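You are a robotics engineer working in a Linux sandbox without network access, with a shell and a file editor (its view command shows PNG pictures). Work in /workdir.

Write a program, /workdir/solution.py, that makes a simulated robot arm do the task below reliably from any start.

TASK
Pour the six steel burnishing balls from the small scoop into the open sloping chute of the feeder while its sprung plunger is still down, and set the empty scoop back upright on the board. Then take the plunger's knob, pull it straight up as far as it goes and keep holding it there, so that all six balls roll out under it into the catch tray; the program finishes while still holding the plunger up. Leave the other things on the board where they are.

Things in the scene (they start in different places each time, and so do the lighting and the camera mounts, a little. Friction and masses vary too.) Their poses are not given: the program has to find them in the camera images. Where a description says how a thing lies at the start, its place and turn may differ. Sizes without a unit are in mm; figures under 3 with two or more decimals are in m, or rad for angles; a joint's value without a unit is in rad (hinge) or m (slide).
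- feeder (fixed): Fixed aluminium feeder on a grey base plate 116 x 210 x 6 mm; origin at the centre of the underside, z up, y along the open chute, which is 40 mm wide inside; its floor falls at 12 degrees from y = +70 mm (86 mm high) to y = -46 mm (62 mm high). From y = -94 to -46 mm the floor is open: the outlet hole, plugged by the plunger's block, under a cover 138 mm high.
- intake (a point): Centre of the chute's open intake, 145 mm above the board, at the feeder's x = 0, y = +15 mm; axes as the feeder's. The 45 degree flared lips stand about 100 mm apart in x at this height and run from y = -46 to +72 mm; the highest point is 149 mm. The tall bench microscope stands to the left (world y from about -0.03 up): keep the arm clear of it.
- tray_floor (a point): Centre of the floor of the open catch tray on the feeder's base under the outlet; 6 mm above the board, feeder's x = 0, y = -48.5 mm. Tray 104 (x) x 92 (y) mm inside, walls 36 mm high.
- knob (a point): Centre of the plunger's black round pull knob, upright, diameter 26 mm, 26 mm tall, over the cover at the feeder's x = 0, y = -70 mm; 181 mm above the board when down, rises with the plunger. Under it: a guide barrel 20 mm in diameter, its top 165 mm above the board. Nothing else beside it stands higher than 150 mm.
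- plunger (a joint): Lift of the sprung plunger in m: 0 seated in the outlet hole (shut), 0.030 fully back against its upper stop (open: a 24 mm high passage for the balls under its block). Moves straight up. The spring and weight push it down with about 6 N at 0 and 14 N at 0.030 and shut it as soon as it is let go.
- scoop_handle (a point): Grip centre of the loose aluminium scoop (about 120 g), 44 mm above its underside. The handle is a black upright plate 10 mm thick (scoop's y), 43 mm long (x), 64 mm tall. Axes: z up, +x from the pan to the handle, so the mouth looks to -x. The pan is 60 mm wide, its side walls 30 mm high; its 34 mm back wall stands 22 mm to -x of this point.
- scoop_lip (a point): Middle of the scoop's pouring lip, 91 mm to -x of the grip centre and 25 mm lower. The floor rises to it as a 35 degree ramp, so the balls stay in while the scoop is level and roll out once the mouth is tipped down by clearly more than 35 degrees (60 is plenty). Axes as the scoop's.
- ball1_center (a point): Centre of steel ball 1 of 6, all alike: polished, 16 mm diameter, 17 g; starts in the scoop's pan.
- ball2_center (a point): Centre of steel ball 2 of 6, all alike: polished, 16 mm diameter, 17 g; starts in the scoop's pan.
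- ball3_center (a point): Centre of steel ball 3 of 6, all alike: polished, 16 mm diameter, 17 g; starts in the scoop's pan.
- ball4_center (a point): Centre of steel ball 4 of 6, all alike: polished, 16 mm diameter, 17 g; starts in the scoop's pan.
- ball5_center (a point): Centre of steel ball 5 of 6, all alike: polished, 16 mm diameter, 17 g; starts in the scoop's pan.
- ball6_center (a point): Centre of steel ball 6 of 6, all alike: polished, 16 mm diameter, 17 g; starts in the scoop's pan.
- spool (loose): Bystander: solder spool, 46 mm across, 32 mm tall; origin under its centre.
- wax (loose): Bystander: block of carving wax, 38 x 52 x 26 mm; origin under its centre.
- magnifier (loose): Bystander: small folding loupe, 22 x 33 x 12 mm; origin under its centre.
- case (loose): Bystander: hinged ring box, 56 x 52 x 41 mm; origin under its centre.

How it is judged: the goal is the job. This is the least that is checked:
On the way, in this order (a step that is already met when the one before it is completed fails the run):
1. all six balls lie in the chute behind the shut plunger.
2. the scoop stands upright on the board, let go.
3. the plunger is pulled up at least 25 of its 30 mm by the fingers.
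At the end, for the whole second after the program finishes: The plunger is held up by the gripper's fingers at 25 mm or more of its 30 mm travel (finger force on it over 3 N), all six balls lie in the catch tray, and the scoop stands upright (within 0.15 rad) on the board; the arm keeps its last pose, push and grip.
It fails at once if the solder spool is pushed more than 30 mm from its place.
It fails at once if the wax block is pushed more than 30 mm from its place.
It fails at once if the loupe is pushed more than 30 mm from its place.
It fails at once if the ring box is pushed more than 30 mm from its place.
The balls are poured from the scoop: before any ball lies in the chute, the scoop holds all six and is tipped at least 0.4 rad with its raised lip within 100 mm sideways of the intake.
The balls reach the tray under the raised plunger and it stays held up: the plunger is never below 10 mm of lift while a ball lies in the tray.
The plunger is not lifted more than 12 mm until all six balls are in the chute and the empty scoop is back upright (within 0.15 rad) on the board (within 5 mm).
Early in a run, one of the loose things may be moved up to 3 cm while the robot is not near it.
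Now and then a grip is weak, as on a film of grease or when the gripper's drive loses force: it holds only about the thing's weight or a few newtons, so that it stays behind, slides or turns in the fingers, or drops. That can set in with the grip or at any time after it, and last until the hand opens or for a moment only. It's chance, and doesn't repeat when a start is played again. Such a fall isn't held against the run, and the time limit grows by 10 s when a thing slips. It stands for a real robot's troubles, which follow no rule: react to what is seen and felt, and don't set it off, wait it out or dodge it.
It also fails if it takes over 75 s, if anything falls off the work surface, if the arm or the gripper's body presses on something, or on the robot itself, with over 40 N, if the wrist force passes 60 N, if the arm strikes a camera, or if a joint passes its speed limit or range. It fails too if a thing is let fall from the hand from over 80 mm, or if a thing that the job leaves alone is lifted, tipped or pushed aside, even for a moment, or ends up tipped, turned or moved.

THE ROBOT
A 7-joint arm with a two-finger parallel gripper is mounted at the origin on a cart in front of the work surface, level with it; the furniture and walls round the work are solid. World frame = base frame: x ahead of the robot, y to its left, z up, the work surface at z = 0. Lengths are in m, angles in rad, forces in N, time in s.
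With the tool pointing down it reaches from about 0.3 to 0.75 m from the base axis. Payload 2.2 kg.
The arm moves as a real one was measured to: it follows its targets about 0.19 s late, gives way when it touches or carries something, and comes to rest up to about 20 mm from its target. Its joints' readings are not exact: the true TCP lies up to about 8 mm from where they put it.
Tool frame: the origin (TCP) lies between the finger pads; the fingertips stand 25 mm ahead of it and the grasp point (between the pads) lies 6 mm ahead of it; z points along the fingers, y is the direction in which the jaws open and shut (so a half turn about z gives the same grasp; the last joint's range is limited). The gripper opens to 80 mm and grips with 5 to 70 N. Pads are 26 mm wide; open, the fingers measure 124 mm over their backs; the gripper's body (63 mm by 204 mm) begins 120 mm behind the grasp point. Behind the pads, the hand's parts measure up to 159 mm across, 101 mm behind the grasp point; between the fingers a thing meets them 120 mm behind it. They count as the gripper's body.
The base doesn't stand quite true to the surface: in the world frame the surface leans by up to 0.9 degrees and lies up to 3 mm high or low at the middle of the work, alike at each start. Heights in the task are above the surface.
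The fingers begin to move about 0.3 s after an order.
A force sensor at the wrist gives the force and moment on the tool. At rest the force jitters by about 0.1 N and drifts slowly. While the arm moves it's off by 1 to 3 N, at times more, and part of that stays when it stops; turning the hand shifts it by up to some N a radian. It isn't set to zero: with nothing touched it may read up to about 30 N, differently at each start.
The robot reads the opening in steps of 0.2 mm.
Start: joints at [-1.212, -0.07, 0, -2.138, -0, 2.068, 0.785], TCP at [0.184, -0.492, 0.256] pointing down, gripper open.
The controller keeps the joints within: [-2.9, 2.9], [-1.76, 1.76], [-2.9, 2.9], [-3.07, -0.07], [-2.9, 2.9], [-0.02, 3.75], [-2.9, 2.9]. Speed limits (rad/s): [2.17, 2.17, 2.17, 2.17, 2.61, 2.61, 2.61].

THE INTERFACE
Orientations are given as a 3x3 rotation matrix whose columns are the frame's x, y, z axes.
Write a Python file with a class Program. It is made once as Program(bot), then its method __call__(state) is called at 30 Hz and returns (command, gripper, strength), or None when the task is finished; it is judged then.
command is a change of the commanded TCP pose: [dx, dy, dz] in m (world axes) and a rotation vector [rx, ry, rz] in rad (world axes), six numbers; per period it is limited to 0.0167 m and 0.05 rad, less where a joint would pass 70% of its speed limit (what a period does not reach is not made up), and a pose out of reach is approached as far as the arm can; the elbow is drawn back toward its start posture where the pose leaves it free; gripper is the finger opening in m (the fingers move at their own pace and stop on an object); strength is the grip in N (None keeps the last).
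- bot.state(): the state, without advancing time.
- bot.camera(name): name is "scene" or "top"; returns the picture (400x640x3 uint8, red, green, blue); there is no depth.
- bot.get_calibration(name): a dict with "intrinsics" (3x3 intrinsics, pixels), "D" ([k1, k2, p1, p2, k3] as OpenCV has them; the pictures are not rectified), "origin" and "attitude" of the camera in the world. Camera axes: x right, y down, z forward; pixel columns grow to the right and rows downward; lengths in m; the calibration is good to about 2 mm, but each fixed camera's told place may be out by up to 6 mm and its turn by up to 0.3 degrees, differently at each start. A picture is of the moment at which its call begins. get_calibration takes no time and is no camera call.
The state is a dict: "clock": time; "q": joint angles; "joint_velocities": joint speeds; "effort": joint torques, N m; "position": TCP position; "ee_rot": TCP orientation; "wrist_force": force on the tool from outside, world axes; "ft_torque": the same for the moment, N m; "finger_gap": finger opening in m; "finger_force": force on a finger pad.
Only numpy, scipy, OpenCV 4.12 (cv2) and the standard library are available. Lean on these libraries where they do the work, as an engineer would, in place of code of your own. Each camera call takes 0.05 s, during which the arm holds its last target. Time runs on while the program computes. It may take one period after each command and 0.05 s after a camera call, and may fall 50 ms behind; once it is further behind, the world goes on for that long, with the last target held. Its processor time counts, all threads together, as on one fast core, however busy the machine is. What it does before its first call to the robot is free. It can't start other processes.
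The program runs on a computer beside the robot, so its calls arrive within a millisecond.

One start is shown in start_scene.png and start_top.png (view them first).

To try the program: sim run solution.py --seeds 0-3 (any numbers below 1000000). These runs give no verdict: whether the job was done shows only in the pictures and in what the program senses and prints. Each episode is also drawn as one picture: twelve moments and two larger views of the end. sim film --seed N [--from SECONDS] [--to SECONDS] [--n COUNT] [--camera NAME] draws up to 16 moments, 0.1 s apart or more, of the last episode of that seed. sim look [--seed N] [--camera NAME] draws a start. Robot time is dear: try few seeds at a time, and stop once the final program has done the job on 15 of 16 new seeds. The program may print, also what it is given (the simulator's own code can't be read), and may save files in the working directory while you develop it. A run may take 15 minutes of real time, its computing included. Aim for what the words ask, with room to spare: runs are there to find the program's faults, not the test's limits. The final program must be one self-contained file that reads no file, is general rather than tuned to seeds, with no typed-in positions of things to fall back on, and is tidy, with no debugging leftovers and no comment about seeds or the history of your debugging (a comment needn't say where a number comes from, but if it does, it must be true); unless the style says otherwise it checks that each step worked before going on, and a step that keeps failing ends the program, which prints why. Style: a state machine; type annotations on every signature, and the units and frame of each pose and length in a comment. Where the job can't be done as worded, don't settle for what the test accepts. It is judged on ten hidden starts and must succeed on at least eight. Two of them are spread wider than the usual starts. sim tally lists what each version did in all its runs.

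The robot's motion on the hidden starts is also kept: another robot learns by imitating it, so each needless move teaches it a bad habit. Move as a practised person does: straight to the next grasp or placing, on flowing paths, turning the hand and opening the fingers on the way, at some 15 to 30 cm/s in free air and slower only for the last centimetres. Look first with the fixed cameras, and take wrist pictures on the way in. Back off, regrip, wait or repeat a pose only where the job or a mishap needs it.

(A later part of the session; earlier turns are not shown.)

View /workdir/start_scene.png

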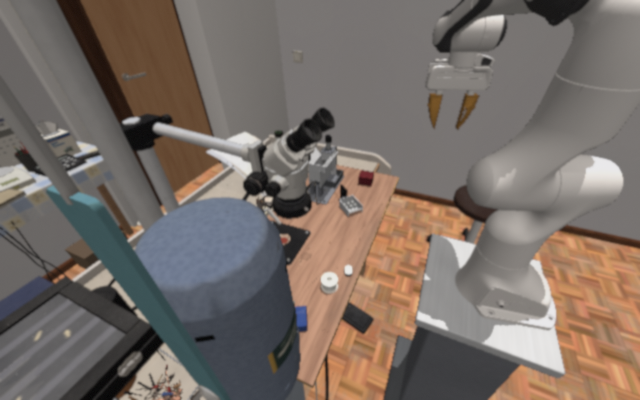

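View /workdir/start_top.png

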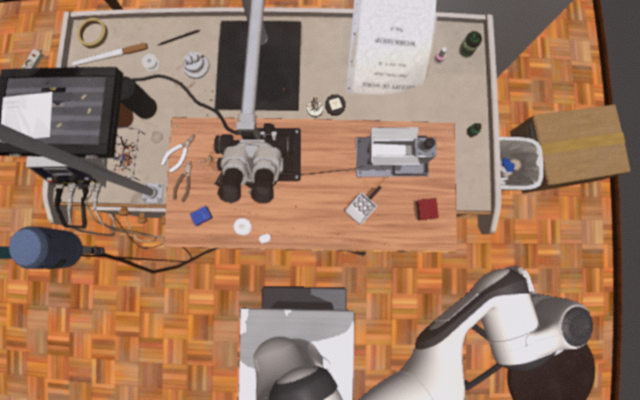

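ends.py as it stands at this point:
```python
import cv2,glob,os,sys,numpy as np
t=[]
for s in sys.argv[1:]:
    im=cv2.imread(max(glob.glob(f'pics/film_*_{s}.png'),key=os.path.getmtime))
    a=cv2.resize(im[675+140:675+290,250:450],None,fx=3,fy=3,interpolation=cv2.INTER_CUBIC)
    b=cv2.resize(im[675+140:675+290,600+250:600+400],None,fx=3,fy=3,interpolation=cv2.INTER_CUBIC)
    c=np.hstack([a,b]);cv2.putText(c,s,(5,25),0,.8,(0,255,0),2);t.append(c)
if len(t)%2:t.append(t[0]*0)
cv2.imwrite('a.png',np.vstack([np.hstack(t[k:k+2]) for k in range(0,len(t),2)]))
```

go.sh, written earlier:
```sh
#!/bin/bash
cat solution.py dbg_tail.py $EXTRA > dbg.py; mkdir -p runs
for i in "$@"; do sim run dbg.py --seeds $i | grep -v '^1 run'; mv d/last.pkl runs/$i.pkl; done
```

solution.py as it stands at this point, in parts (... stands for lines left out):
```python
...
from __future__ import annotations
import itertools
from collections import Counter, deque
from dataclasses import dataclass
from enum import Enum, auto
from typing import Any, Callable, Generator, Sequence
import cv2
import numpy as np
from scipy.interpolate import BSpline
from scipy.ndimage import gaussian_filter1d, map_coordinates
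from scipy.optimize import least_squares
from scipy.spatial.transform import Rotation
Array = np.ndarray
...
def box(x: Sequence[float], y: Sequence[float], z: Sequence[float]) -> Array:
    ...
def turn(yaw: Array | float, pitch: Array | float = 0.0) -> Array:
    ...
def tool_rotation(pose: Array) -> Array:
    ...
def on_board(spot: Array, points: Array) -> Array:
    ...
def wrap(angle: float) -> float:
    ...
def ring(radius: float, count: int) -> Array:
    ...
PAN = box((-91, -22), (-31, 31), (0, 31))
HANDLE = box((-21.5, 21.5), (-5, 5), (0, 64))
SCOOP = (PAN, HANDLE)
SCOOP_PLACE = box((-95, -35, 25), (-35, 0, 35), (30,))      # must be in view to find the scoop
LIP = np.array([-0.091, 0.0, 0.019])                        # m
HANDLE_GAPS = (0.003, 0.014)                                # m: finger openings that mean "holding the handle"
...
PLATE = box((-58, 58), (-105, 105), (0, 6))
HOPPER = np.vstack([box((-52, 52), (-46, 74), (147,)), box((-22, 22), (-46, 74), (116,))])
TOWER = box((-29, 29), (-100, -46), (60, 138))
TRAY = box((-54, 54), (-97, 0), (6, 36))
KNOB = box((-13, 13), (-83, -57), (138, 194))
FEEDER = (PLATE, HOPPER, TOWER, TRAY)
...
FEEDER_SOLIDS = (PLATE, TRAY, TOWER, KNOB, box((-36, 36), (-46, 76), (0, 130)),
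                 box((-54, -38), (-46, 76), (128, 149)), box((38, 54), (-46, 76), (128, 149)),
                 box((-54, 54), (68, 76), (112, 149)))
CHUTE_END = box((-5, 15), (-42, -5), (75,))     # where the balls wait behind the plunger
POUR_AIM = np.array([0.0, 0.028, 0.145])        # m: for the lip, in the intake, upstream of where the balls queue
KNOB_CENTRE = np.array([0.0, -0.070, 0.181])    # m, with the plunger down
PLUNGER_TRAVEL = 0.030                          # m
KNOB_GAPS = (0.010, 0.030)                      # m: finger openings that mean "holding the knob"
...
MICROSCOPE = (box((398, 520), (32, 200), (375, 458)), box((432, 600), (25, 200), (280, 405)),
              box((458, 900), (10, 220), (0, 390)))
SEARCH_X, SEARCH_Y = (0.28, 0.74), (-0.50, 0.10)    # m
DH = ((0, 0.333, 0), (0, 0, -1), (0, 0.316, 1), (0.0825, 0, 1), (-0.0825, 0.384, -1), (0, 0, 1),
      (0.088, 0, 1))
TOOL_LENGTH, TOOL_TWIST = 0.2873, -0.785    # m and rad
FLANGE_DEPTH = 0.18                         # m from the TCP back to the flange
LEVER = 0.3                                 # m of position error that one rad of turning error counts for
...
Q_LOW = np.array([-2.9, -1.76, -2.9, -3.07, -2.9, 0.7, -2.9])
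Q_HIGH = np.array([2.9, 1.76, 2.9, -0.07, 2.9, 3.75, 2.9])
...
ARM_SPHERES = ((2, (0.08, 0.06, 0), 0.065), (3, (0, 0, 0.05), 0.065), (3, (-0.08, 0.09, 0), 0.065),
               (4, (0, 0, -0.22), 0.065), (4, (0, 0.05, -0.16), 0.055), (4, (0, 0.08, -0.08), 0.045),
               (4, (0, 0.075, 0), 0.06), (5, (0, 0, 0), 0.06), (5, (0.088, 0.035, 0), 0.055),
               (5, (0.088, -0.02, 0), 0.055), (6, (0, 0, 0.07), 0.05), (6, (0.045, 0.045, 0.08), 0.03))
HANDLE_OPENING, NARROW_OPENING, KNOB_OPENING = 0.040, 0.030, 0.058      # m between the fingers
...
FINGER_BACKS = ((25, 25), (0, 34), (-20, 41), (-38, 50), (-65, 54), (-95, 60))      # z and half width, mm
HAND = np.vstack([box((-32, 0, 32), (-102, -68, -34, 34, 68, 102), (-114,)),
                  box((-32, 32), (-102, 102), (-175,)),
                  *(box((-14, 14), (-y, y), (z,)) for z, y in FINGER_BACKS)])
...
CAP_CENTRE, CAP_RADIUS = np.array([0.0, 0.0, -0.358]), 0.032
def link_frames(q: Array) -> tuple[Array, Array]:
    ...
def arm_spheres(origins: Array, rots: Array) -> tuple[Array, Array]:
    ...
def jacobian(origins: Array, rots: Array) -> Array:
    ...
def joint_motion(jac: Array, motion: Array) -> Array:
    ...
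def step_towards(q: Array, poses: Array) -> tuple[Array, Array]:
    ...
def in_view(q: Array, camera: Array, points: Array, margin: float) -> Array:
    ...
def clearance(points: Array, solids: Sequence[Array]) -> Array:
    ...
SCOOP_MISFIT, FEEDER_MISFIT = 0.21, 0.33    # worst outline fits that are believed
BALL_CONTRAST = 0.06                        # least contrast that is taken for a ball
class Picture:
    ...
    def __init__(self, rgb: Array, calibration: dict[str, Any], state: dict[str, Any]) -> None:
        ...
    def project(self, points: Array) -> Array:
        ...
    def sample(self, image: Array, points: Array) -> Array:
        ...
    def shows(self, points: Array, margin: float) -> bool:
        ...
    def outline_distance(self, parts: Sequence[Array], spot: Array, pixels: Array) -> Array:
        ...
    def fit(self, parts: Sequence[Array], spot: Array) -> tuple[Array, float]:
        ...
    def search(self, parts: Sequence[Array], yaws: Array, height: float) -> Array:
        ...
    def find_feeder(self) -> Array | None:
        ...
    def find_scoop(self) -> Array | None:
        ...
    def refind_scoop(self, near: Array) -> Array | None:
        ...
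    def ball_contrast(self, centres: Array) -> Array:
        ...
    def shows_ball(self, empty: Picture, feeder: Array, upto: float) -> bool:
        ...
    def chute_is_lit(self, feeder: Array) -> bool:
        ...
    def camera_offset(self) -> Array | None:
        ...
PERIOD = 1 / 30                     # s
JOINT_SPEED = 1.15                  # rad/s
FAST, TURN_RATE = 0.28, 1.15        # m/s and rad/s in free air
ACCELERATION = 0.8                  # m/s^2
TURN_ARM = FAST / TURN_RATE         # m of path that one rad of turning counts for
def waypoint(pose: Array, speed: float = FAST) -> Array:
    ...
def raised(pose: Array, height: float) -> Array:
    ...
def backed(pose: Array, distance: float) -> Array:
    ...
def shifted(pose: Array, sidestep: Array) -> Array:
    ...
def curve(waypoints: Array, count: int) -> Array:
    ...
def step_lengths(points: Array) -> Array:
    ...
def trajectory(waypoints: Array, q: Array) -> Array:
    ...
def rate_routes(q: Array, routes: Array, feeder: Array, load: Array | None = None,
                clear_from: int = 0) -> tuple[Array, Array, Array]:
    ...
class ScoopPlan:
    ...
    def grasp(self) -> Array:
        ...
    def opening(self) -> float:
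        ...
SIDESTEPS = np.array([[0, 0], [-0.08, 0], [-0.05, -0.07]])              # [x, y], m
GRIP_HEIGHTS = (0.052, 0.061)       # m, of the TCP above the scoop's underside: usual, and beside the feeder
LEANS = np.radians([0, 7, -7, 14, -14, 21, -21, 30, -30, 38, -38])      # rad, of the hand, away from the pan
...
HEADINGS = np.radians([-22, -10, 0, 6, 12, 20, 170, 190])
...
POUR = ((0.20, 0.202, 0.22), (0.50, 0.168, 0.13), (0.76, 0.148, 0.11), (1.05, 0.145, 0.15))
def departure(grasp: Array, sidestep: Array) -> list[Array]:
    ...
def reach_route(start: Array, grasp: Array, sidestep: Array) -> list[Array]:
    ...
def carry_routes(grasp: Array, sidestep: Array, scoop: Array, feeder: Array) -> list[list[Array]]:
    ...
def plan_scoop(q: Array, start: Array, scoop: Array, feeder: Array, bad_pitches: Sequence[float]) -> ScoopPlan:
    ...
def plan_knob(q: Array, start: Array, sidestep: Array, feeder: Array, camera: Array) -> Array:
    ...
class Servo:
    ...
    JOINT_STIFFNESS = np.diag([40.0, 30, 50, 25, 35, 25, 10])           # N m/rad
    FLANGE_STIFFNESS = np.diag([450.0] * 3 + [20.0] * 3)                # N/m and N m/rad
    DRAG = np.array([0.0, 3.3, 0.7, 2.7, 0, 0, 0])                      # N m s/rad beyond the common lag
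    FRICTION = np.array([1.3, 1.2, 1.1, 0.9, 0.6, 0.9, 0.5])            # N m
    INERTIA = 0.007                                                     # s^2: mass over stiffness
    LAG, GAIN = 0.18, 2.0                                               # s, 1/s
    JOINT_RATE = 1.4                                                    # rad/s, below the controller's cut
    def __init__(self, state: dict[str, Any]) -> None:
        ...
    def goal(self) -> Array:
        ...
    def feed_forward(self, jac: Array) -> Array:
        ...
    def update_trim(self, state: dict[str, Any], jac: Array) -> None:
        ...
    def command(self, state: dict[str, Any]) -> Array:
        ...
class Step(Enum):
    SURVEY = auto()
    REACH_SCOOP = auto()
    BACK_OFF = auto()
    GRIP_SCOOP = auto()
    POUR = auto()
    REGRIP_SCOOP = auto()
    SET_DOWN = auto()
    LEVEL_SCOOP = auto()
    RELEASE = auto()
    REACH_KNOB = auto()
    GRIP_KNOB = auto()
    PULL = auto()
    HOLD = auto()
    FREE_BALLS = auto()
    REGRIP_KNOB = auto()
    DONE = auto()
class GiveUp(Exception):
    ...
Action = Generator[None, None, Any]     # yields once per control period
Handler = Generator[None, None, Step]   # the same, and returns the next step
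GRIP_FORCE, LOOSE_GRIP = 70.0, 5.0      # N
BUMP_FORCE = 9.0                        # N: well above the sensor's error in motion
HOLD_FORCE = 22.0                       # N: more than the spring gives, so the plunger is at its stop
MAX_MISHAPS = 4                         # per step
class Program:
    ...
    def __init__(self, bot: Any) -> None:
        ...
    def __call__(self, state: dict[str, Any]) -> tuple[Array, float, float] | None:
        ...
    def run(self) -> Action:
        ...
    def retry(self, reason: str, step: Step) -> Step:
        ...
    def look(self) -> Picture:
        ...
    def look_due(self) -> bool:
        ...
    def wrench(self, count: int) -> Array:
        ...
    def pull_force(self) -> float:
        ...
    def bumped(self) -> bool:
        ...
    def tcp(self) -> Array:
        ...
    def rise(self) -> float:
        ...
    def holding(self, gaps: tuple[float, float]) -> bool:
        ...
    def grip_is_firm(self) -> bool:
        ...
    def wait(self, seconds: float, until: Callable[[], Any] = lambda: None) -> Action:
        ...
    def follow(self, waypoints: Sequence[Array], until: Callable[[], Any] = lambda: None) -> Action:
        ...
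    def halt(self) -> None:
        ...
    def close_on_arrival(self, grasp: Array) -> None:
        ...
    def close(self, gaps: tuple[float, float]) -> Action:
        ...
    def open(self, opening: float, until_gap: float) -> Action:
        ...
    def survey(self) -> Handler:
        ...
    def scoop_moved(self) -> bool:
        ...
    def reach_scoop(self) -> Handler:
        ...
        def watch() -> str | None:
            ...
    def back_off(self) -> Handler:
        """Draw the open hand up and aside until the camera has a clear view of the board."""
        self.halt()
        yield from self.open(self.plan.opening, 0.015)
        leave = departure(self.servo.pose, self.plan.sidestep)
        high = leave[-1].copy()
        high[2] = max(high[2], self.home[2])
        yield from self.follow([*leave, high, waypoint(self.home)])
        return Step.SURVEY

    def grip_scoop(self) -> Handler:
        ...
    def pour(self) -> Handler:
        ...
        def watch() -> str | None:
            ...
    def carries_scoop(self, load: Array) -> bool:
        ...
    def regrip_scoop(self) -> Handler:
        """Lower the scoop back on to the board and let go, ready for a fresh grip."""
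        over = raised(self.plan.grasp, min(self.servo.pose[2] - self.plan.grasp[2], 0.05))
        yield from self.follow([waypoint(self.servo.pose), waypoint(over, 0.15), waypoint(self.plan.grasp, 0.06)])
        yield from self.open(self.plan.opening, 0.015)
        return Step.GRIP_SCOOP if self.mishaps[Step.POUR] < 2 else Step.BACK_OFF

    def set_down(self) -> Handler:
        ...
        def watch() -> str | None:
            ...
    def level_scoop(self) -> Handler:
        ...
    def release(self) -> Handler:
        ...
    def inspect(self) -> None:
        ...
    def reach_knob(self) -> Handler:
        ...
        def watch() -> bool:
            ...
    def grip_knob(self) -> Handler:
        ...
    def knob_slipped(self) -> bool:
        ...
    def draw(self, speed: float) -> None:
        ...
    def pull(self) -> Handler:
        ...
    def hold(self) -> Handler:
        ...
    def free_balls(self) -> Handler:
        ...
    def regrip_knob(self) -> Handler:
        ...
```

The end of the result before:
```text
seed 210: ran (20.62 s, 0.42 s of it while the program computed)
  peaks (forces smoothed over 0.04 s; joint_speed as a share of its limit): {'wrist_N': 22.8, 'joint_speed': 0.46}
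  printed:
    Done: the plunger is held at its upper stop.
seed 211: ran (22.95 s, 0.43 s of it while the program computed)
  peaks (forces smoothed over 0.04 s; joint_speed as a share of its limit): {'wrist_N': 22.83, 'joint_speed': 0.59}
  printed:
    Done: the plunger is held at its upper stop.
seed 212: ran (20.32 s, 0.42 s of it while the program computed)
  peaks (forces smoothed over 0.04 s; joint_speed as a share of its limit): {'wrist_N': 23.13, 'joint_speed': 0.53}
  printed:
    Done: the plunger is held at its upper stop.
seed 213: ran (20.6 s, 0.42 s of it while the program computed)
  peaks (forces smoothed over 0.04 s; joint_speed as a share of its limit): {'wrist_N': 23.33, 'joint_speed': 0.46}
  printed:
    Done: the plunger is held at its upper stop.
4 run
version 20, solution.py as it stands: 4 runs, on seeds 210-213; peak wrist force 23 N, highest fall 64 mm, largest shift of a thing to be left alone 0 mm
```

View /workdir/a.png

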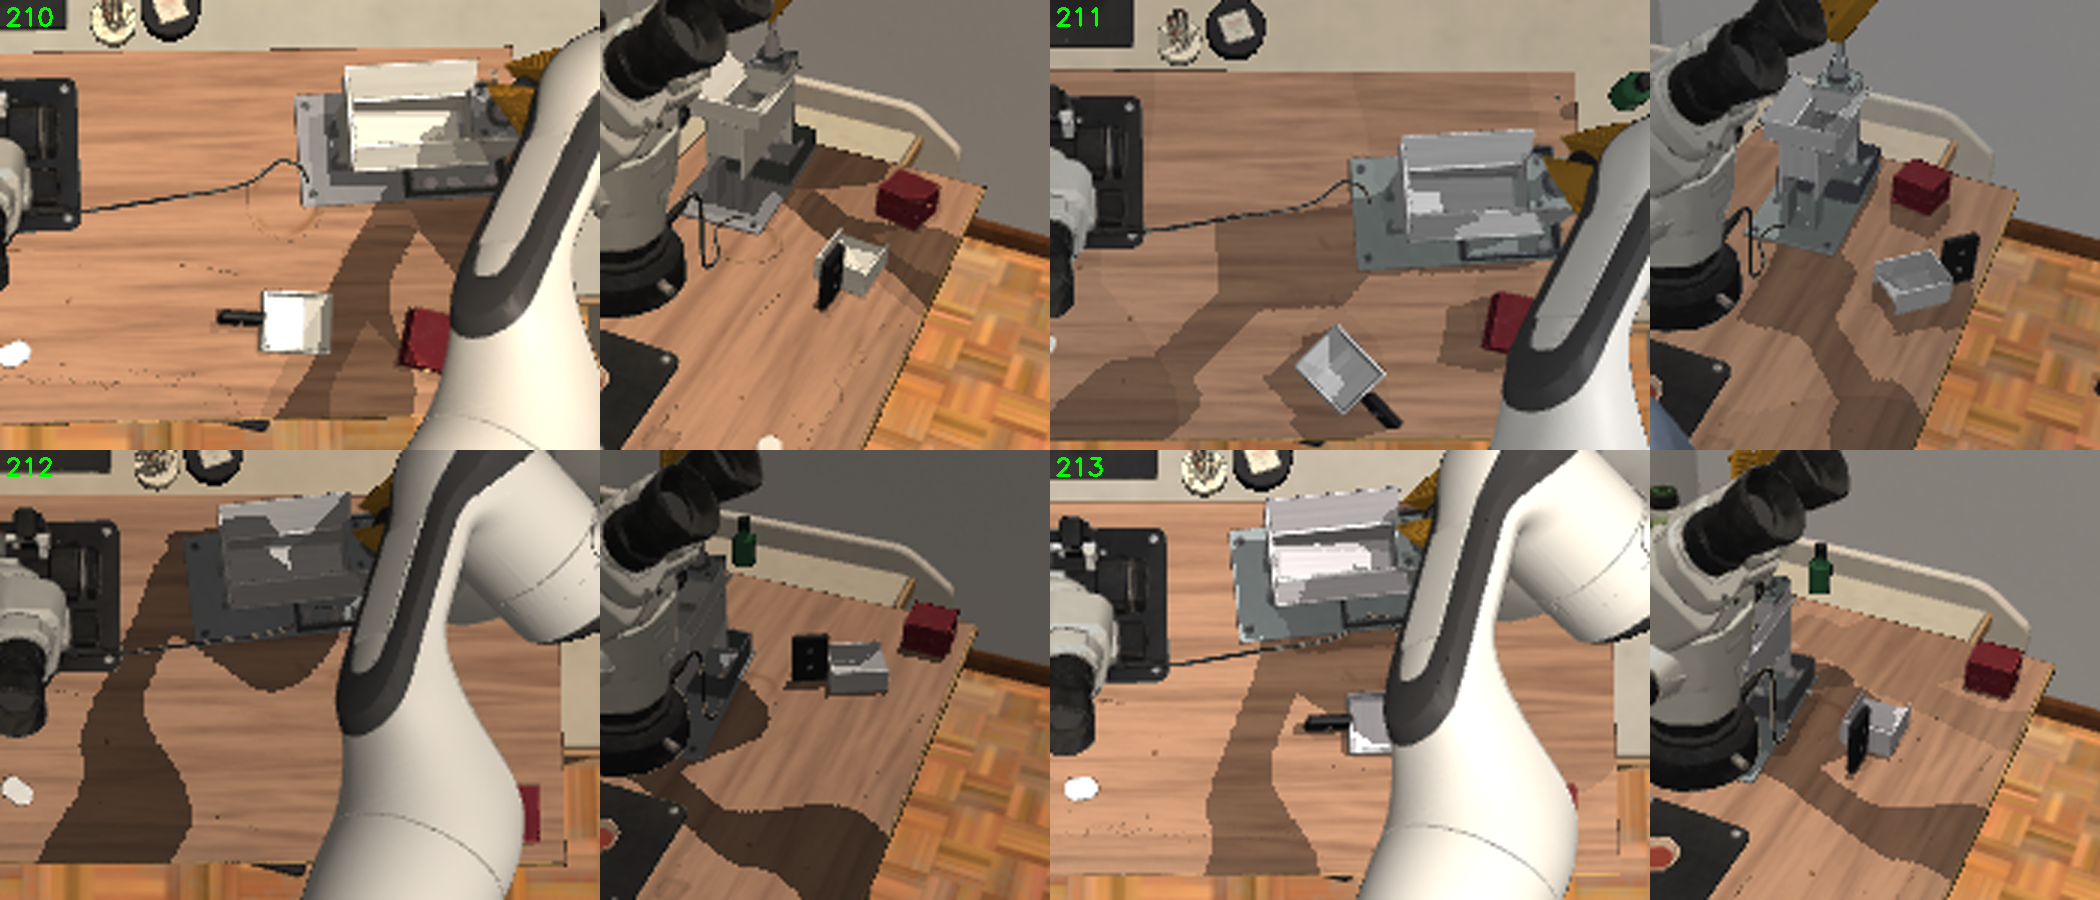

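```bash
cd /workdir && sim run solution.py --seeds 214-217 | grep -v drawn; sim tally | tail -1; python3 ends.py 214 215 216 217
```

View /workdir/a.png

```text
seed 214: ran (20.86 s, 0.36 s of it while the program computed)
  peaks (forces smoothed over 0.04 s; joint_speed as a share of its limit): {'wrist_N': 21.59, 'joint_speed': 0.58}
  printed:
    Done: the plunger is held at its upper stop.
seed 215: ran (22.52 s, 0.42 s of it while the program computed)
  peaks (forces smoothed over 0.04 s; joint_speed as a share of its limit): {'wrist_N': 23.86, 'joint_speed': 0.53}
  printed:
    Done: the plunger is held at its upper stop.
seed 216: ran (20.88 s, 0.42 s of it while the program computed)
  peaks (forces smoothed over 0.04 s; joint_speed as a share of its limit): {'wrist_N': 20.97, 'joint_speed': 0.64}
  printed:
    Done: the plunger is held at its upper stop.
seed 217: ran (22.23 s, 0.43 s of it while the program computed)
  peaks (forces smoothed over 0.04 s; joint_speed as a share of its limit): {'wrist_N': 22.41, 'joint_speed': 0.68}
  printed:
    Done: the plunger is held at its upper stop.
4 run
version 20, solution.py as it stands: 8 runs, on seeds 210-217; peak wrist force 24 N, highest fall 66 mm, largest shift of a thing to be left alone 0 mm
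```

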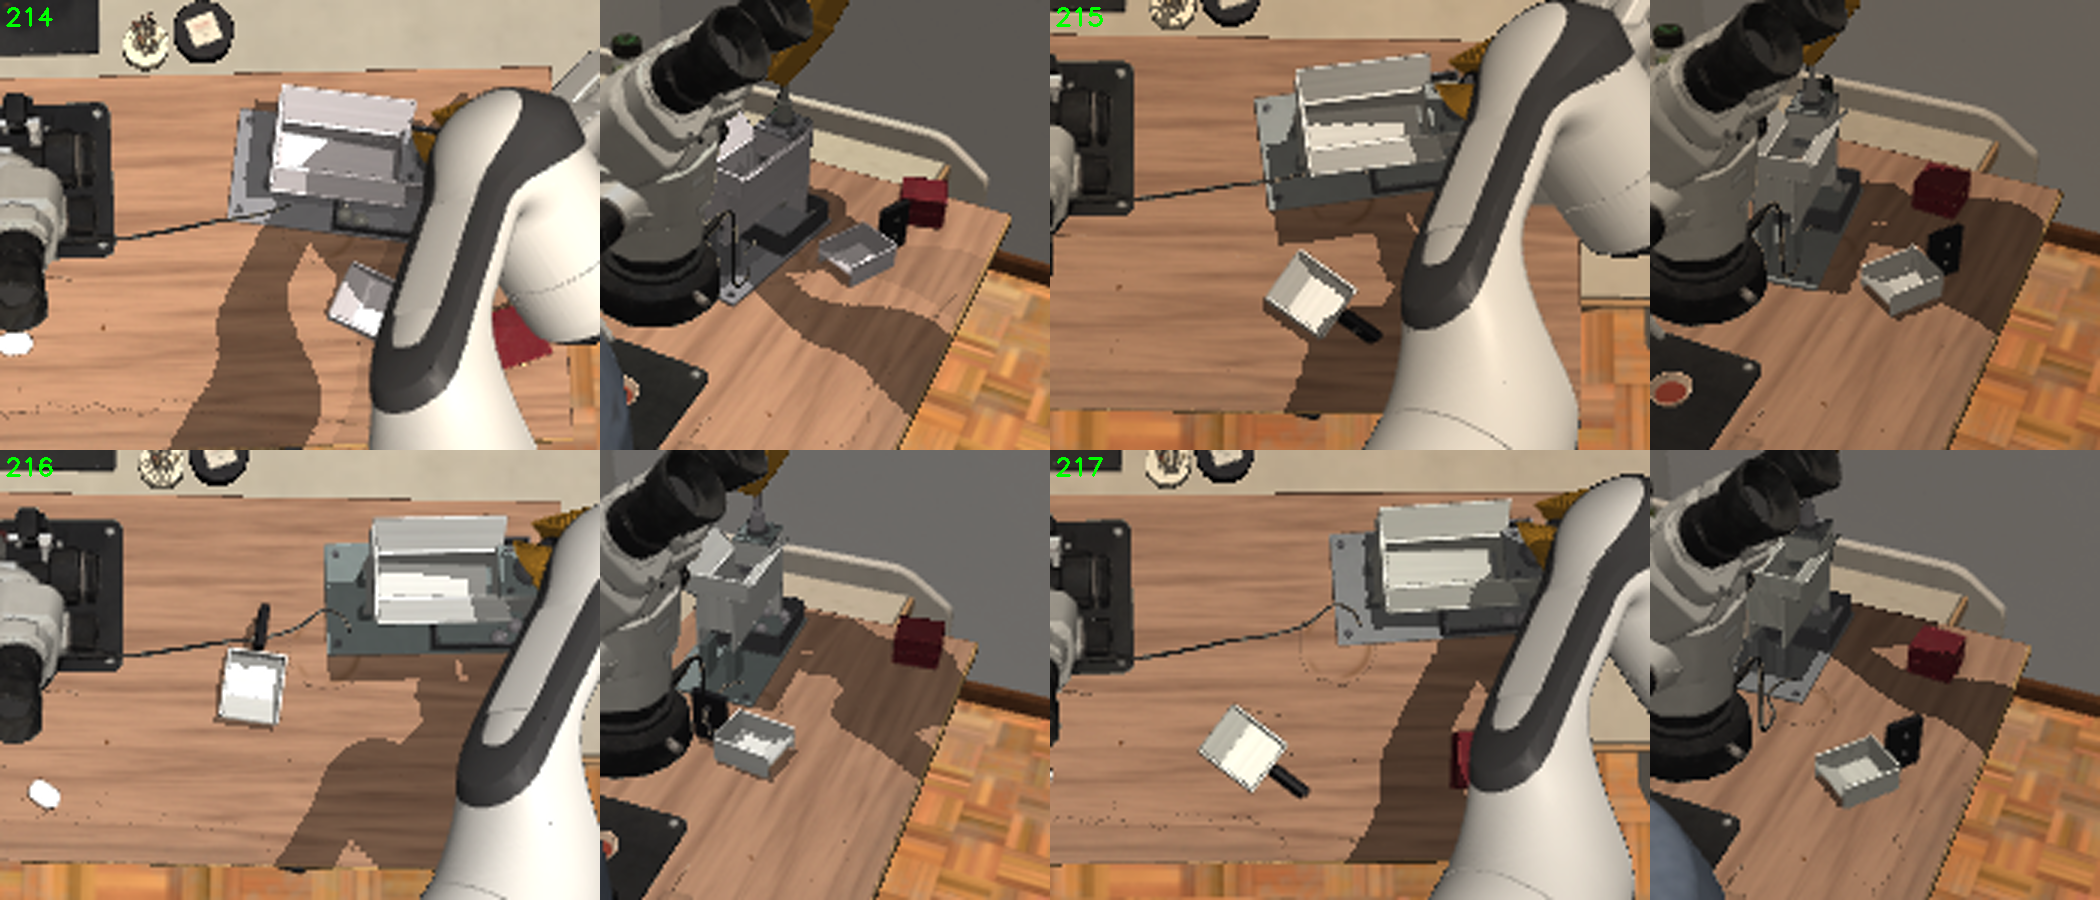

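```bash
cd /workdir && sim run solution.py --seeds 218-221 | grep -v drawn; sim tally | tail -1; python3 ends.py 218 219 220 221
```

View /workdir/a.png

```text
seed 218: ran (23.62 s, 0.43 s of it while the program computed)
  peaks (forces smoothed over 0.04 s; joint_speed as a share of its limit): {'wrist_N': 23.77, 'joint_speed': 0.52}
  printed:
    Done: the plunger is held at its upper stop.
seed 219: ran (20.32 s, 0.42 s of it while the program computed)
  peaks (forces smoothed over 0.04 s; joint_speed as a share of its limit): {'wrist_N': 22.65, 'joint_speed': 0.46}
  printed:
    Done: the plunger is held at its upper stop.
seed 220: ran (19.96 s, 0.42 s of it while the program computed)
  peaks (forces smoothed over 0.04 s; joint_speed as a share of its limit): {'wrist_N': 22.27, 'joint_speed': 0.54}
  printed:
    Done: the plunger is held at its upper stop.
seed 221: ran (29.47 s, 0.7 s of it while the program computed)
  peaks (forces smoothed over 0.04 s; joint_speed as a share of its limit): {'wrist_N': 23.1, 'joint_speed': 0.63}
  printed:
    4.5 s, POUR: the scoop slips in the fingers.
    6.3 s, GRIP_SCOOP: the handle is not between the fingers.
    Done: the plunger is held at its upper stop.
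4 run
version 20, solution.py as it stands: 12 runs, on seeds 210-221; peak wrist force 24 N, highest fall 66 mm, largest shift of a thing to be left alone 0 mm
```

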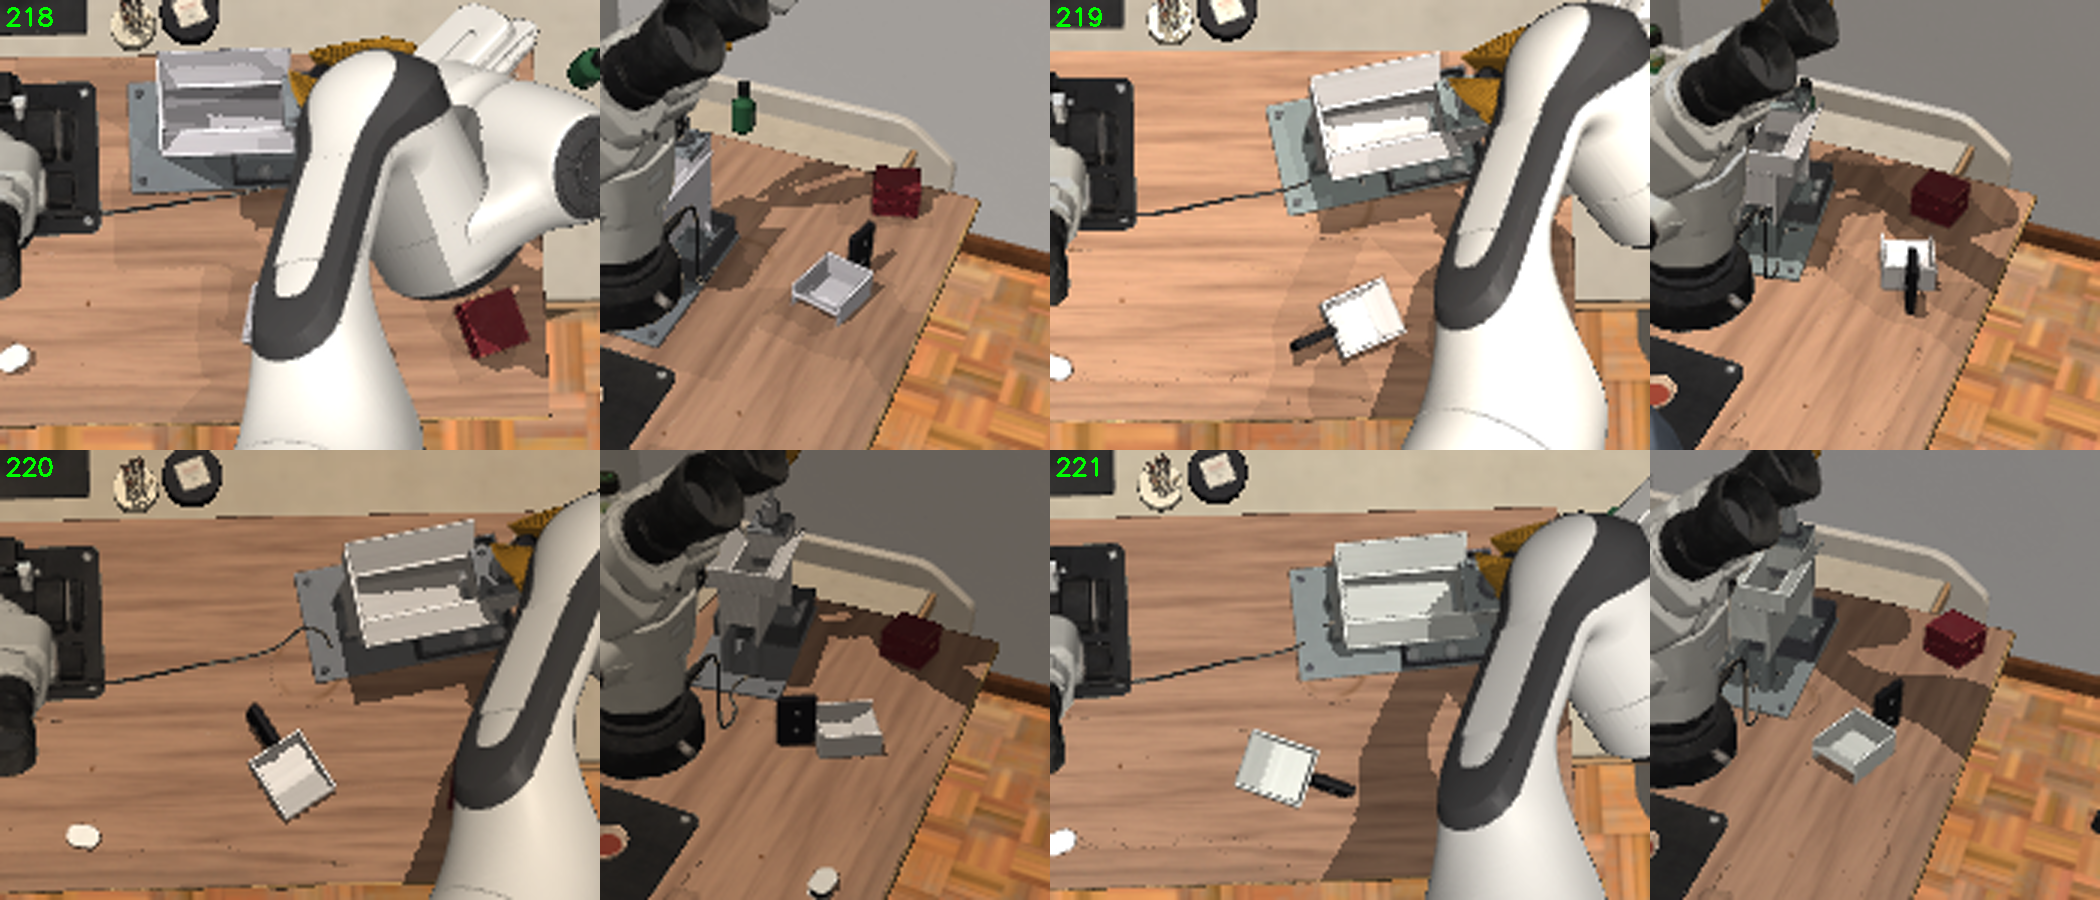

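```bash
cd /workdir && sim film --seed 221 --from 3.8 --to 6.8 --n 16 --camera scene; python3 -c "
import cv2,glob,os,numpy as np
f=max(glob.glob('pics/*'),key=os.path.getmtime);im=cv2.imread(f);H,W=im.shape[0]//4,im.shape[1]//4;print(im.shape)
t=[cv2.resize(im[r*H+60:r*H+135,c*W+125:c*W+200],None,fx=4,fy=4,interpolation=cv2.INTER_CUBIC) for r in range(4) for c in range(4)]
cv2.imwrite('a.png',np.vstack([np.hstack(t[k:k+4]) for k in range(0,16,4)]))"
```

View /workdir/a.png

```text
picture: /workdir/pics/part_32_221.png
(900, 1200, 3)
```

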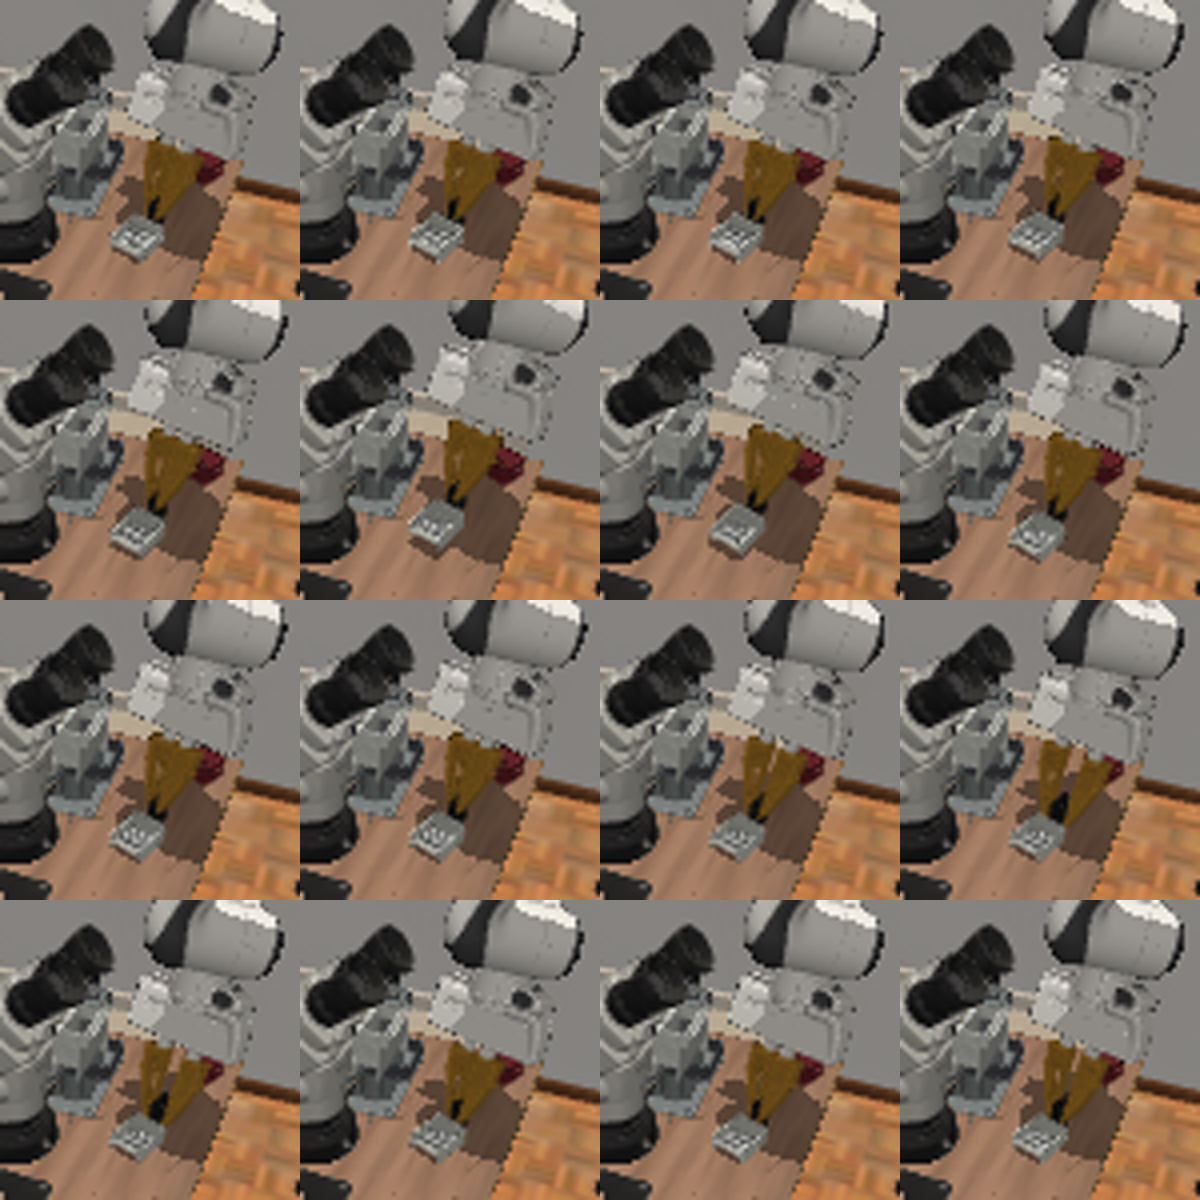

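```bash
cd /workdir && python3 - <<'E'
s=open('solution.py').read()
a="""        yield from self.open(self.plan.opening, 0.015)
        return Step.GRIP_SCOOP if"""
assert s.count(a)==1
s=s.replace(a,"""        yield from self.open(NARROW_OPENING, NARROW_OPENING - 0.004)
        return Step.GRIP_SCOOP if""")
open('solution.py','w').write(s)
E
cat > x_f.py <<'E'
_cs=Program.carries_scoop
Program.carries_scoop=lambda s,l:_cs(s,l) and s.mishaps[Step.POUR]>0
E
EXTRA=x_f.py ./go.sh 221; sed -n 1,135p solution.py; sed -n '/^class Program/,$p' solution.py | sed -n '150,330p'
```

```text
seed 221: ran (22.94 s, 0.42 s of it while the program computed)
  peaks (forces smoothed over 0.04 s; joint_speed as a share of its limit): {'wrist_N': 23.17, 'joint_speed': 0.64}
  printed:
    3.42 GRIP_SCOOP gap 40.0 off [-8.1  1.7] err [0.2 0.7 0.6]
       POUR err [-0.3  0.2  0.2] gap 7.9
    4.5 s, POUR: the scoop slips in the fingers.
    4.53 REGRIP_SCOOP gap 7.9 off [-8.1  1.7] err [  0.2  -1.2 -24.6]
    5.89 GRIP_SCOOP gap 26.6 off [-8.1  1.7] err [-4.1  2.3  1.4]
       POUR err [-1.1  0.8  3. ] gap 7.7
    15.59 RELEASE gap 7.7 off [-8.1  1.7] err [0. 0. 0.]
    19.01 GRIP_KNOB gap 56.9 off [-8.3  0.9] err [ 2.5 -1.1  2.6]
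       PULL err [ 2.9 -1.  -1.5] gap 21.9
    Done: the plunger is held at its upper stop.
    21.59 DONE gap 21.9 off [-8.3  0.9] err [ -5.6   1.7 -47.3]
seed 221 drawn, picture: /workdir/pics/film_81_221.png
"""Pour six balls from a scoop into a feeder, set the scoop back, and hold the plunger up.

Units are m, rad, N and s; the frame is the world frame unless a comment says otherwise.
A "spot" is [x, y, yaw] of a thing standing on the board.
A "pose" is [x, y, z, yaw, pitch] of the TCP: pitch turns the downward-pointing hand about its
jaw axis, which stays level throughout the job.
A "waypoint" is a pose followed by the speed allowed near it, m/s.
Points of shapes are written in mm inside `box(...)`, which returns them in m.
"""
from __future__ import annotations

import itertools
from collections import Counter, deque
from dataclasses import dataclass
from enum import Enum, auto
from typing import Any, Callable, Generator, Sequence

import cv2
import numpy as np
from scipy.interpolate import BSpline
from scipy.ndimage import gaussian_filter1d, map_coordinates
from scipy.optimize import least_squares
from scipy.spatial.transform import Rotation

Array = np.ndarray
cv2.setNumThreads(1)


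# ---------------------------------------------------------------- geometry

def box(x: Sequence[float], y: Sequence[float], z: Sequence[float]) -> Array:
    """Grid of points in m from coordinates given in mm."""
    return np.array(list(itertools.product(x, y, z)), float) / 1000


def turn(yaw: Array | float, pitch: Array | float = 0.0) -> Array:
    """Rz(yaw) Ry(pitch) for angles of any shape."""
    yaw, pitch = np.broadcast_arrays(yaw, pitch)
    c, s, cp, sp = np.cos(yaw), np.sin(yaw), np.cos(pitch), np.sin(pitch)
    rows = [c * cp, -s, c * sp, s * cp, c, s * sp, -sp, 0 * c, cp]
    return np.stack(rows, -1).reshape(*yaw.shape, 3, 3)


def tool_rotation(pose: Array) -> Array:
    """Tool axes as columns, for poses of any shape."""
    return turn(pose[..., 3], pose[..., 4]) * [1, -1, -1]


def on_board(spot: Array, points: Array) -> Array:
    """World coordinates of points given in the frame of a thing at `spot`."""
    return points @ turn(spot[2]).T + [spot[0], spot[1], 0]


def wrap(angle: float) -> float:
    """The same angle between -pi and pi."""
    return (angle + np.pi) % (2 * np.pi) - np.pi


def ring(radius: float, count: int) -> Array:
    """Points of a circle in the xy plane, m."""
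    a = np.linspace(0, 2 * np.pi, count, endpoint=False)
    return radius * np.c_[np.cos(a), np.sin(a), 0 * a]


# Scoop frame: origin on the underside below the grip centre, +x from the pan to the handle.
PAN = box((-91, -22), (-31, 31), (0, 31))
HANDLE = box((-21.5, 21.5), (-5, 5), (0, 64))
SCOOP = (PAN, HANDLE)
SCOOP_PLACE = box((-95, -35, 25), (-35, 0, 35), (30,))      # must be in view to find the scoop
LIP = np.array([-0.091, 0.0, 0.019])                        # m
HANDLE_GAPS = (0.003, 0.014)                                # m: finger openings that mean "holding the handle"

# Feeder frame, as in the task. Each part is the convex hull of its points.
PLATE = box((-58, 58), (-105, 105), (0, 6))
HOPPER = np.vstack([box((-52, 52), (-46, 74), (147,)), box((-22, 22), (-46, 74), (116,))])
TOWER = box((-29, 29), (-100, -46), (60, 138))
TRAY = box((-54, 54), (-97, 0), (6, 36))
KNOB = box((-13, 13), (-83, -57), (138, 194))
FEEDER = (PLATE, HOPPER, TOWER, TRAY)
# The same as boxes to keep clear of: the last four are the chute, its two rims and its end wall.
FEEDER_SOLIDS = (PLATE, TRAY, TOWER, KNOB, box((-36, 36), (-46, 76), (0, 130)),
                 box((-54, -38), (-46, 76), (128, 149)), box((38, 54), (-46, 76), (128, 149)),
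                 box((-54, 54), (68, 76), (112, 149)))
CHUTE_END = box((-5, 15), (-42, -5), (75,))     # where the balls wait behind the plunger
POUR_AIM = np.array([0.0, 0.028, 0.145])        # m: for the lip, in the intake, upstream of where the balls queue
KNOB_CENTRE = np.array([0.0, -0.070, 0.181])    # m, with the plunger down
PLUNGER_TRAVEL = 0.030                          # m
KNOB_GAPS = (0.010, 0.030)                      # m: finger openings that mean "holding the knob"

# World frame: the zone round the fixed microscope that the arm stays out of,
# and the part of the board that is searched.
MICROSCOPE = (box((398, 520), (32, 200), (375, 458)), box((432, 600), (25, 200), (280, 405)),
              box((458, 900), (10, 220), (0, 390)))
SEARCH_X, SEARCH_Y = (0.28, 0.74), (-0.50, 0.10)    # m


# ---------------------------------------------------------------- arm model

# Modified DH rows (a in m, d in m, twist in quarter turns); the TCP lies TOOL_LENGTH along the last z axis.
DH = ((0, 0.333, 0), (0, 0, -1), (0, 0.316, 1), (0.0825, 0, 1), (-0.0825, 0.384, -1), (0, 0, 1),
      (0.088, 0, 1))
TOOL_LENGTH, TOOL_TWIST = 0.2873, -0.785    # m and rad
FLANGE_DEPTH = 0.18                         # m from the TCP back to the flange
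LEVER = 0.3                                 # m of position error that one rad of turning error counts for
# Joint ranges used in planning, rad. Joint 6's is narrowed to keep the hand off the forearm.
Q_LOW = np.array([-2.9, -1.76, -2.9, -3.07, -2.9, 0.7, -2.9])
Q_HIGH = np.array([2.9, 1.76, 2.9, -0.07, 2.9, 3.75, 2.9])
# Spheres that cover the arm: link index, centre in that link's frame (m), radius (m).
ARM_SPHERES = ((2, (0.08, 0.06, 0), 0.065), (3, (0, 0, 0.05), 0.065), (3, (-0.08, 0.09, 0), 0.065),
               (4, (0, 0, -0.22), 0.065), (4, (0, 0.05, -0.16), 0.055), (4, (0, 0.08, -0.08), 0.045),
               (4, (0, 0.075, 0), 0.06), (5, (0, 0, 0), 0.06), (5, (0.088, 0.035, 0), 0.055),
               (5, (0.088, -0.02, 0), 0.055), (6, (0, 0, 0.07), 0.05), (6, (0.045, 0.045, 0.08), 0.03))
HANDLE_OPENING, NARROW_OPENING, KNOB_OPENING = 0.040, 0.030, 0.058      # m between the fingers
# Tool frame: outline points of the hand with the fingers at HANDLE_OPENING.
FINGER_BACKS = ((25, 25), (0, 34), (-20, 41), (-38, 50), (-65, 54), (-95, 60))      # z and half width, mm
HAND = np.vstack([box((-32, 0, 32), (-102, -68, -34, 34, 68, 102), (-114,)),
                  box((-32, 32), (-102, 102), (-175,)),
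                  *(box((-14, 14), (-y, y), (z,)) for z, y in FINGER_BACKS)])
# Tool frame, m: the dark round cap on top of the wrist, used as a marker.
CAP_CENTRE, CAP_RADIUS = np.array([0.0, 0.0, -0.358]), 0.032


def link_frames(q: Array) -> tuple[Array, Array]:
    """Origins (n, 8, 3) and rotations (n, 8, 3, 3) of the seven links and the tool."""
    origin, rot = np.zeros((len(q), 3)), np.tile(np.eye(3), (len(q), 1, 1))
    origins, rots = [], []
    for (a, d, s), spin in zip(DH + ((0, TOOL_LENGTH, 0),), turn(np.c_[q, np.full(len(q), TOOL_TWIST)].T)):
        c = 1 - abs(s)
        origin = origin + rot @ np.array([a, -s * d, c * d])
        rot = rot @ np.array([[1.0, 0, 0], [0, c, -s], [0, s, c]]) @ spin
        origins.append(origin)
        rots.append(rot)
    return np.stack(origins, 1), np.stack(rots, 1)


        """Find the feeder and the scoop, and plan the way."""
        picture = self.look()
        if self.feeder is None:
            self.feeder, self.empty_chute = picture.find_feeder(), picture
        scoop = picture.find_scoop()
        if self.feeder is None or scoop is None:
            yield from self.wait(0.3)
            missing = "the feeder" if self.feeder is None else "an upright scoop"
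            return self.retry(f"cannot see {missing} on the board", Step.SURVEY)
        self.scoop = scoop
        return Step.REACH_KNOB if self.poured else Step.REACH_SCOOP

    def scoop_moved(self) -> bool:
        """Look for the scoop again while it is in view, and note where it is if that has changed."""
        picture = self.look()
        if not picture.shows(on_board(self.scoop, SCOOP_PLACE), 0.008):
            self.next_look = np.inf
            return False
        spot = picture.refind_scoop(self.scoop)
        if spot is None or np.abs(on_board(spot, HANDLE) - on_board(self.scoop, HANDLE)).max() < 0.004:
            return False
        self.scoop = spot
        return True

    def reach_scoop(self) -> Handler:
        """Bring the open fingers round the handle, watching the scoop on the way."""
        self.plan = plan_scoop(self.state["q"], self.servo.pose, self.scoop, self.feeder, self.bad_pitches)
        if self.plan.clearance < -0.015:
            raise GiveUp("there is no room for the hand at the scoop")
        self.opening = self.plan.opening
        self.next_look = self.bot.state()["clock"] + 0.6

        def watch() -> str | None:
            if self.look_due() and self.servo.pose[2] > 0.085 and self.scoop_moved():
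                return "moved"
            self.close_on_arrival(self.plan.grasp)
            return "bump" if self.bumped() else None

        event = yield from self.follow(self.plan.reach, watch)
        if event == "moved":
            return self.retry("the scoop has moved", Step.REACH_SCOOP)
        if event:
            self.bad_pitches.append(self.plan.grasp[4])
            return self.retry("the hand bumped into something", Step.BACK_OFF)
        return Step.GRIP_SCOOP

    def back_off(self) -> Handler:
        """Draw the open hand up and aside until the camera has a clear view of the board."""
        self.halt()
        yield from self.open(self.plan.opening, 0.015)
        leave = departure(self.servo.pose, self.plan.sidestep)
        high = leave[-1].copy()
        high[2] = max(high[2], self.home[2])
        yield from self.follow([*leave, high, waypoint(self.home)])
        return Step.SURVEY

    def grip_scoop(self) -> Handler:
        """Shut the fingers and check that they hold the handle."""
        yield from self.close(HANDLE_GAPS)
        if not self.holding(HANDLE_GAPS):
            return self.retry("the handle is not between the fingers", Step.BACK_OFF)
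        if not self.grip_is_firm():
            return self.retry("the grip is weak", Step.REGRIP_SCOOP)
        return Step.POUR

    def pour(self) -> Handler:
        """Lift the scoop, weighing it as it leaves the board, swing it over the intake and tip it."""
        readings: list[Array] = []
        weighed = False

        def watch() -> str | None:
            nonlocal weighed
            if not self.holding(HANDLE_GAPS):
                return "lost"
            if not self.grip_is_firm() and self.rise() < 0.10:
                return "slip"
            if not weighed and self.rise() > 0.0015:
                readings.append(self.wrenches[-1] - self.unloaded)
                weighed = self.rise() > 0.012
                if weighed and not self.carries_scoop(np.mean(readings, axis=0)):
                    return "slip"
            return None

        event = (yield from self.follow(self.plan.carry, watch)) or (yield from self.wait(0.5, watch))
        if event == "slip":
            return self.retry("the scoop slips in the fingers", Step.REGRIP_SCOOP)
        if event:
            return self.retry("the scoop has dropped", Step.BACK_OFF)
        self.poured = True
        return Step.SET_DOWN

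    def carries_scoop(self, load: Array) -> bool:
        """Whether a change of the wrist reading says that the scoop has come up level.

        If it turns or slides in the fingers, the board goes on bearing half its weight or more.
        After two such alarms only a clear lack of weight counts.
        """
        back, across = turn(self.scoop[2])[:, :2].T
        lever = TOOL_LENGTH * self.state["ee_rot"][:, 2] @ back     # m, sensor to TCP along the scoop's x
        felt = np.array([-load[2], -load[3:] @ across])             # weight N, mouth-down moment N m
        if self.mishaps[Step.POUR] >= 2:
            return felt[0] > 1.0
        level, dragging = np.array([2.6, 2.4 * (0.04 - lever)]), np.array([1.4, -0.04 - 1.3 * lever])
        noise = np.array([0.45, 0.05])
        return np.linalg.norm((felt - level) / noise) < np.linalg.norm((felt - dragging) / noise)

    def regrip_scoop(self) -> Handler:
        """Lower the scoop back on to the board and let go, ready for a fresh grip."""
        over = raised(self.plan.grasp, min(self.servo.pose[2] - self.plan.grasp[2], 0.05))
        yield from self.follow([waypoint(self.servo.pose), waypoint(over, 0.15), waypoint(self.plan.grasp, 0.06)])
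        yield from self.open(NARROW_OPENING, NARROW_OPENING - 0.004)
        return Step.GRIP_SCOOP if self.mishaps[Step.POUR] < 2 else Step.BACK_OFF

    def set_down(self) -> Handler:
        """Carry the empty scoop back the way it came and lower it until the board is felt."""
        route = self.plan.carry[::-1].copy()
        route[:, 5] = *[FAST] * (len(route) - 3), 0.2, 0.10, 0.05
        route[1:len(POUR) - 1, 2] += 0.015      # the lip leaves the intake at once
        route[-1, 2] = self.gripped_at[2] - 0.007

        def watch() -> str | None:
            if not self.holding(HANDLE_GAPS):
                return "lost"
            needed = 1.5 + 20 * np.linalg.norm(self.servo.velocity[:3])     # N; the sensor errs more in motion
            return "touch" if self.rise() < 0.07 and -self.pull_force() > needed else None

        event = (yield from self.follow(route, watch)) or (yield from self.wait(0.5, watch))
        if event == "lost":
            return self.retry("the scoop has dropped", Step.BACK_OFF)
        if self.rise() > 0.010:
            return self.retry("the scoop has shifted in the fingers and touches early", Step.LEVEL_SCOOP)
        return Step.RELEASE

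    def level_scoop(self) -> Handler:
        """Stand a drooping scoop on its front edge and let it pivot level in a loose grip."""
        tips = np.linspace(0, 1.0, 9)       # rad
        front_edge = on_board(self.scoop, LIP * [1, 1, 0])
        edge_to_tcp = (self.plan.grasp[:3] - front_edge) @ turn(self.scoop[2])      # m, scoop frame
        arc = turn(self.scoop[2], -tips) @ edge_to_tcp
        arc = arc[:np.searchsorted(arc[:, 2] - arc[0, 2], self.rise()) + 1] - arc[0]
        poses = (self.plan.grasp + np.c_[arc, np.zeros((len(arc), 2))])[::-1]
        self.halt()
        hop = (self.servo.pose, raised(self.servo.pose, 0.02), raised(poses[0], 0.02), poses[0])
        yield from self.follow([waypoint(pose, 0.12) for pose in hop])
        self.strength = LOOSE_GRIP
        yield from self.wait(0.3)
        yield from self.follow([waypoint(pose, 0.07) for pose in poses], lambda: -self.pull_force() > 15)
        yield from self.wait(0.3)
        return Step.RELEASE

    def release(self) -> Handler:
        """Let go of the scoop; the pause serves to look for the balls in the chute."""
        self.halt()
        self.servo.stiff = False
        self.opening, self.strength = self.plan.opening, GRIP_FORCE
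        yield
        self.inspect()
        yield from self.open(self.plan.opening, 0.0105)
        return Step.REACH_KNOB

    def inspect(self) -> None:
        """Take a picture and note whatever it shows of the balls and of the empty scoop."""
        picture = self.look()
        if picture.shows(on_board(self.feeder, CHUTE_END), 0.008):
            seen = picture.shows_ball(self.empty_chute, self.feeder, 0.006)
            if seen or picture.chute_is_lit(self.feeder):       # in deep shade the balls may not show
                self.balls_in_chute.append(seen)
        if not any(self.scoop_upright) and picture.shows(on_board(self.scoop, SCOOP_PLACE), 0.012):
            self.scoop_upright.append(picture.refind_scoop(self.scoop) is not None)

    # -- the plunger

    def reach_knob(self) -> Handler:
        """Bring the open fingers round the knob, checking the work so far on the way."""
        camera = self.bot.get_calibration("top")["origin"]
        route = plan_knob(self.state["q"], self.servo.pose, self.plan.sidestep, self.feeder, camera)
        self.knob_grasp = route[-1, :5]
        self.next_look = self.state["clock"] + 1.4

        def watch() -> bool:
            if self.tcp()[2] > 0.17 and self.opening:
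```

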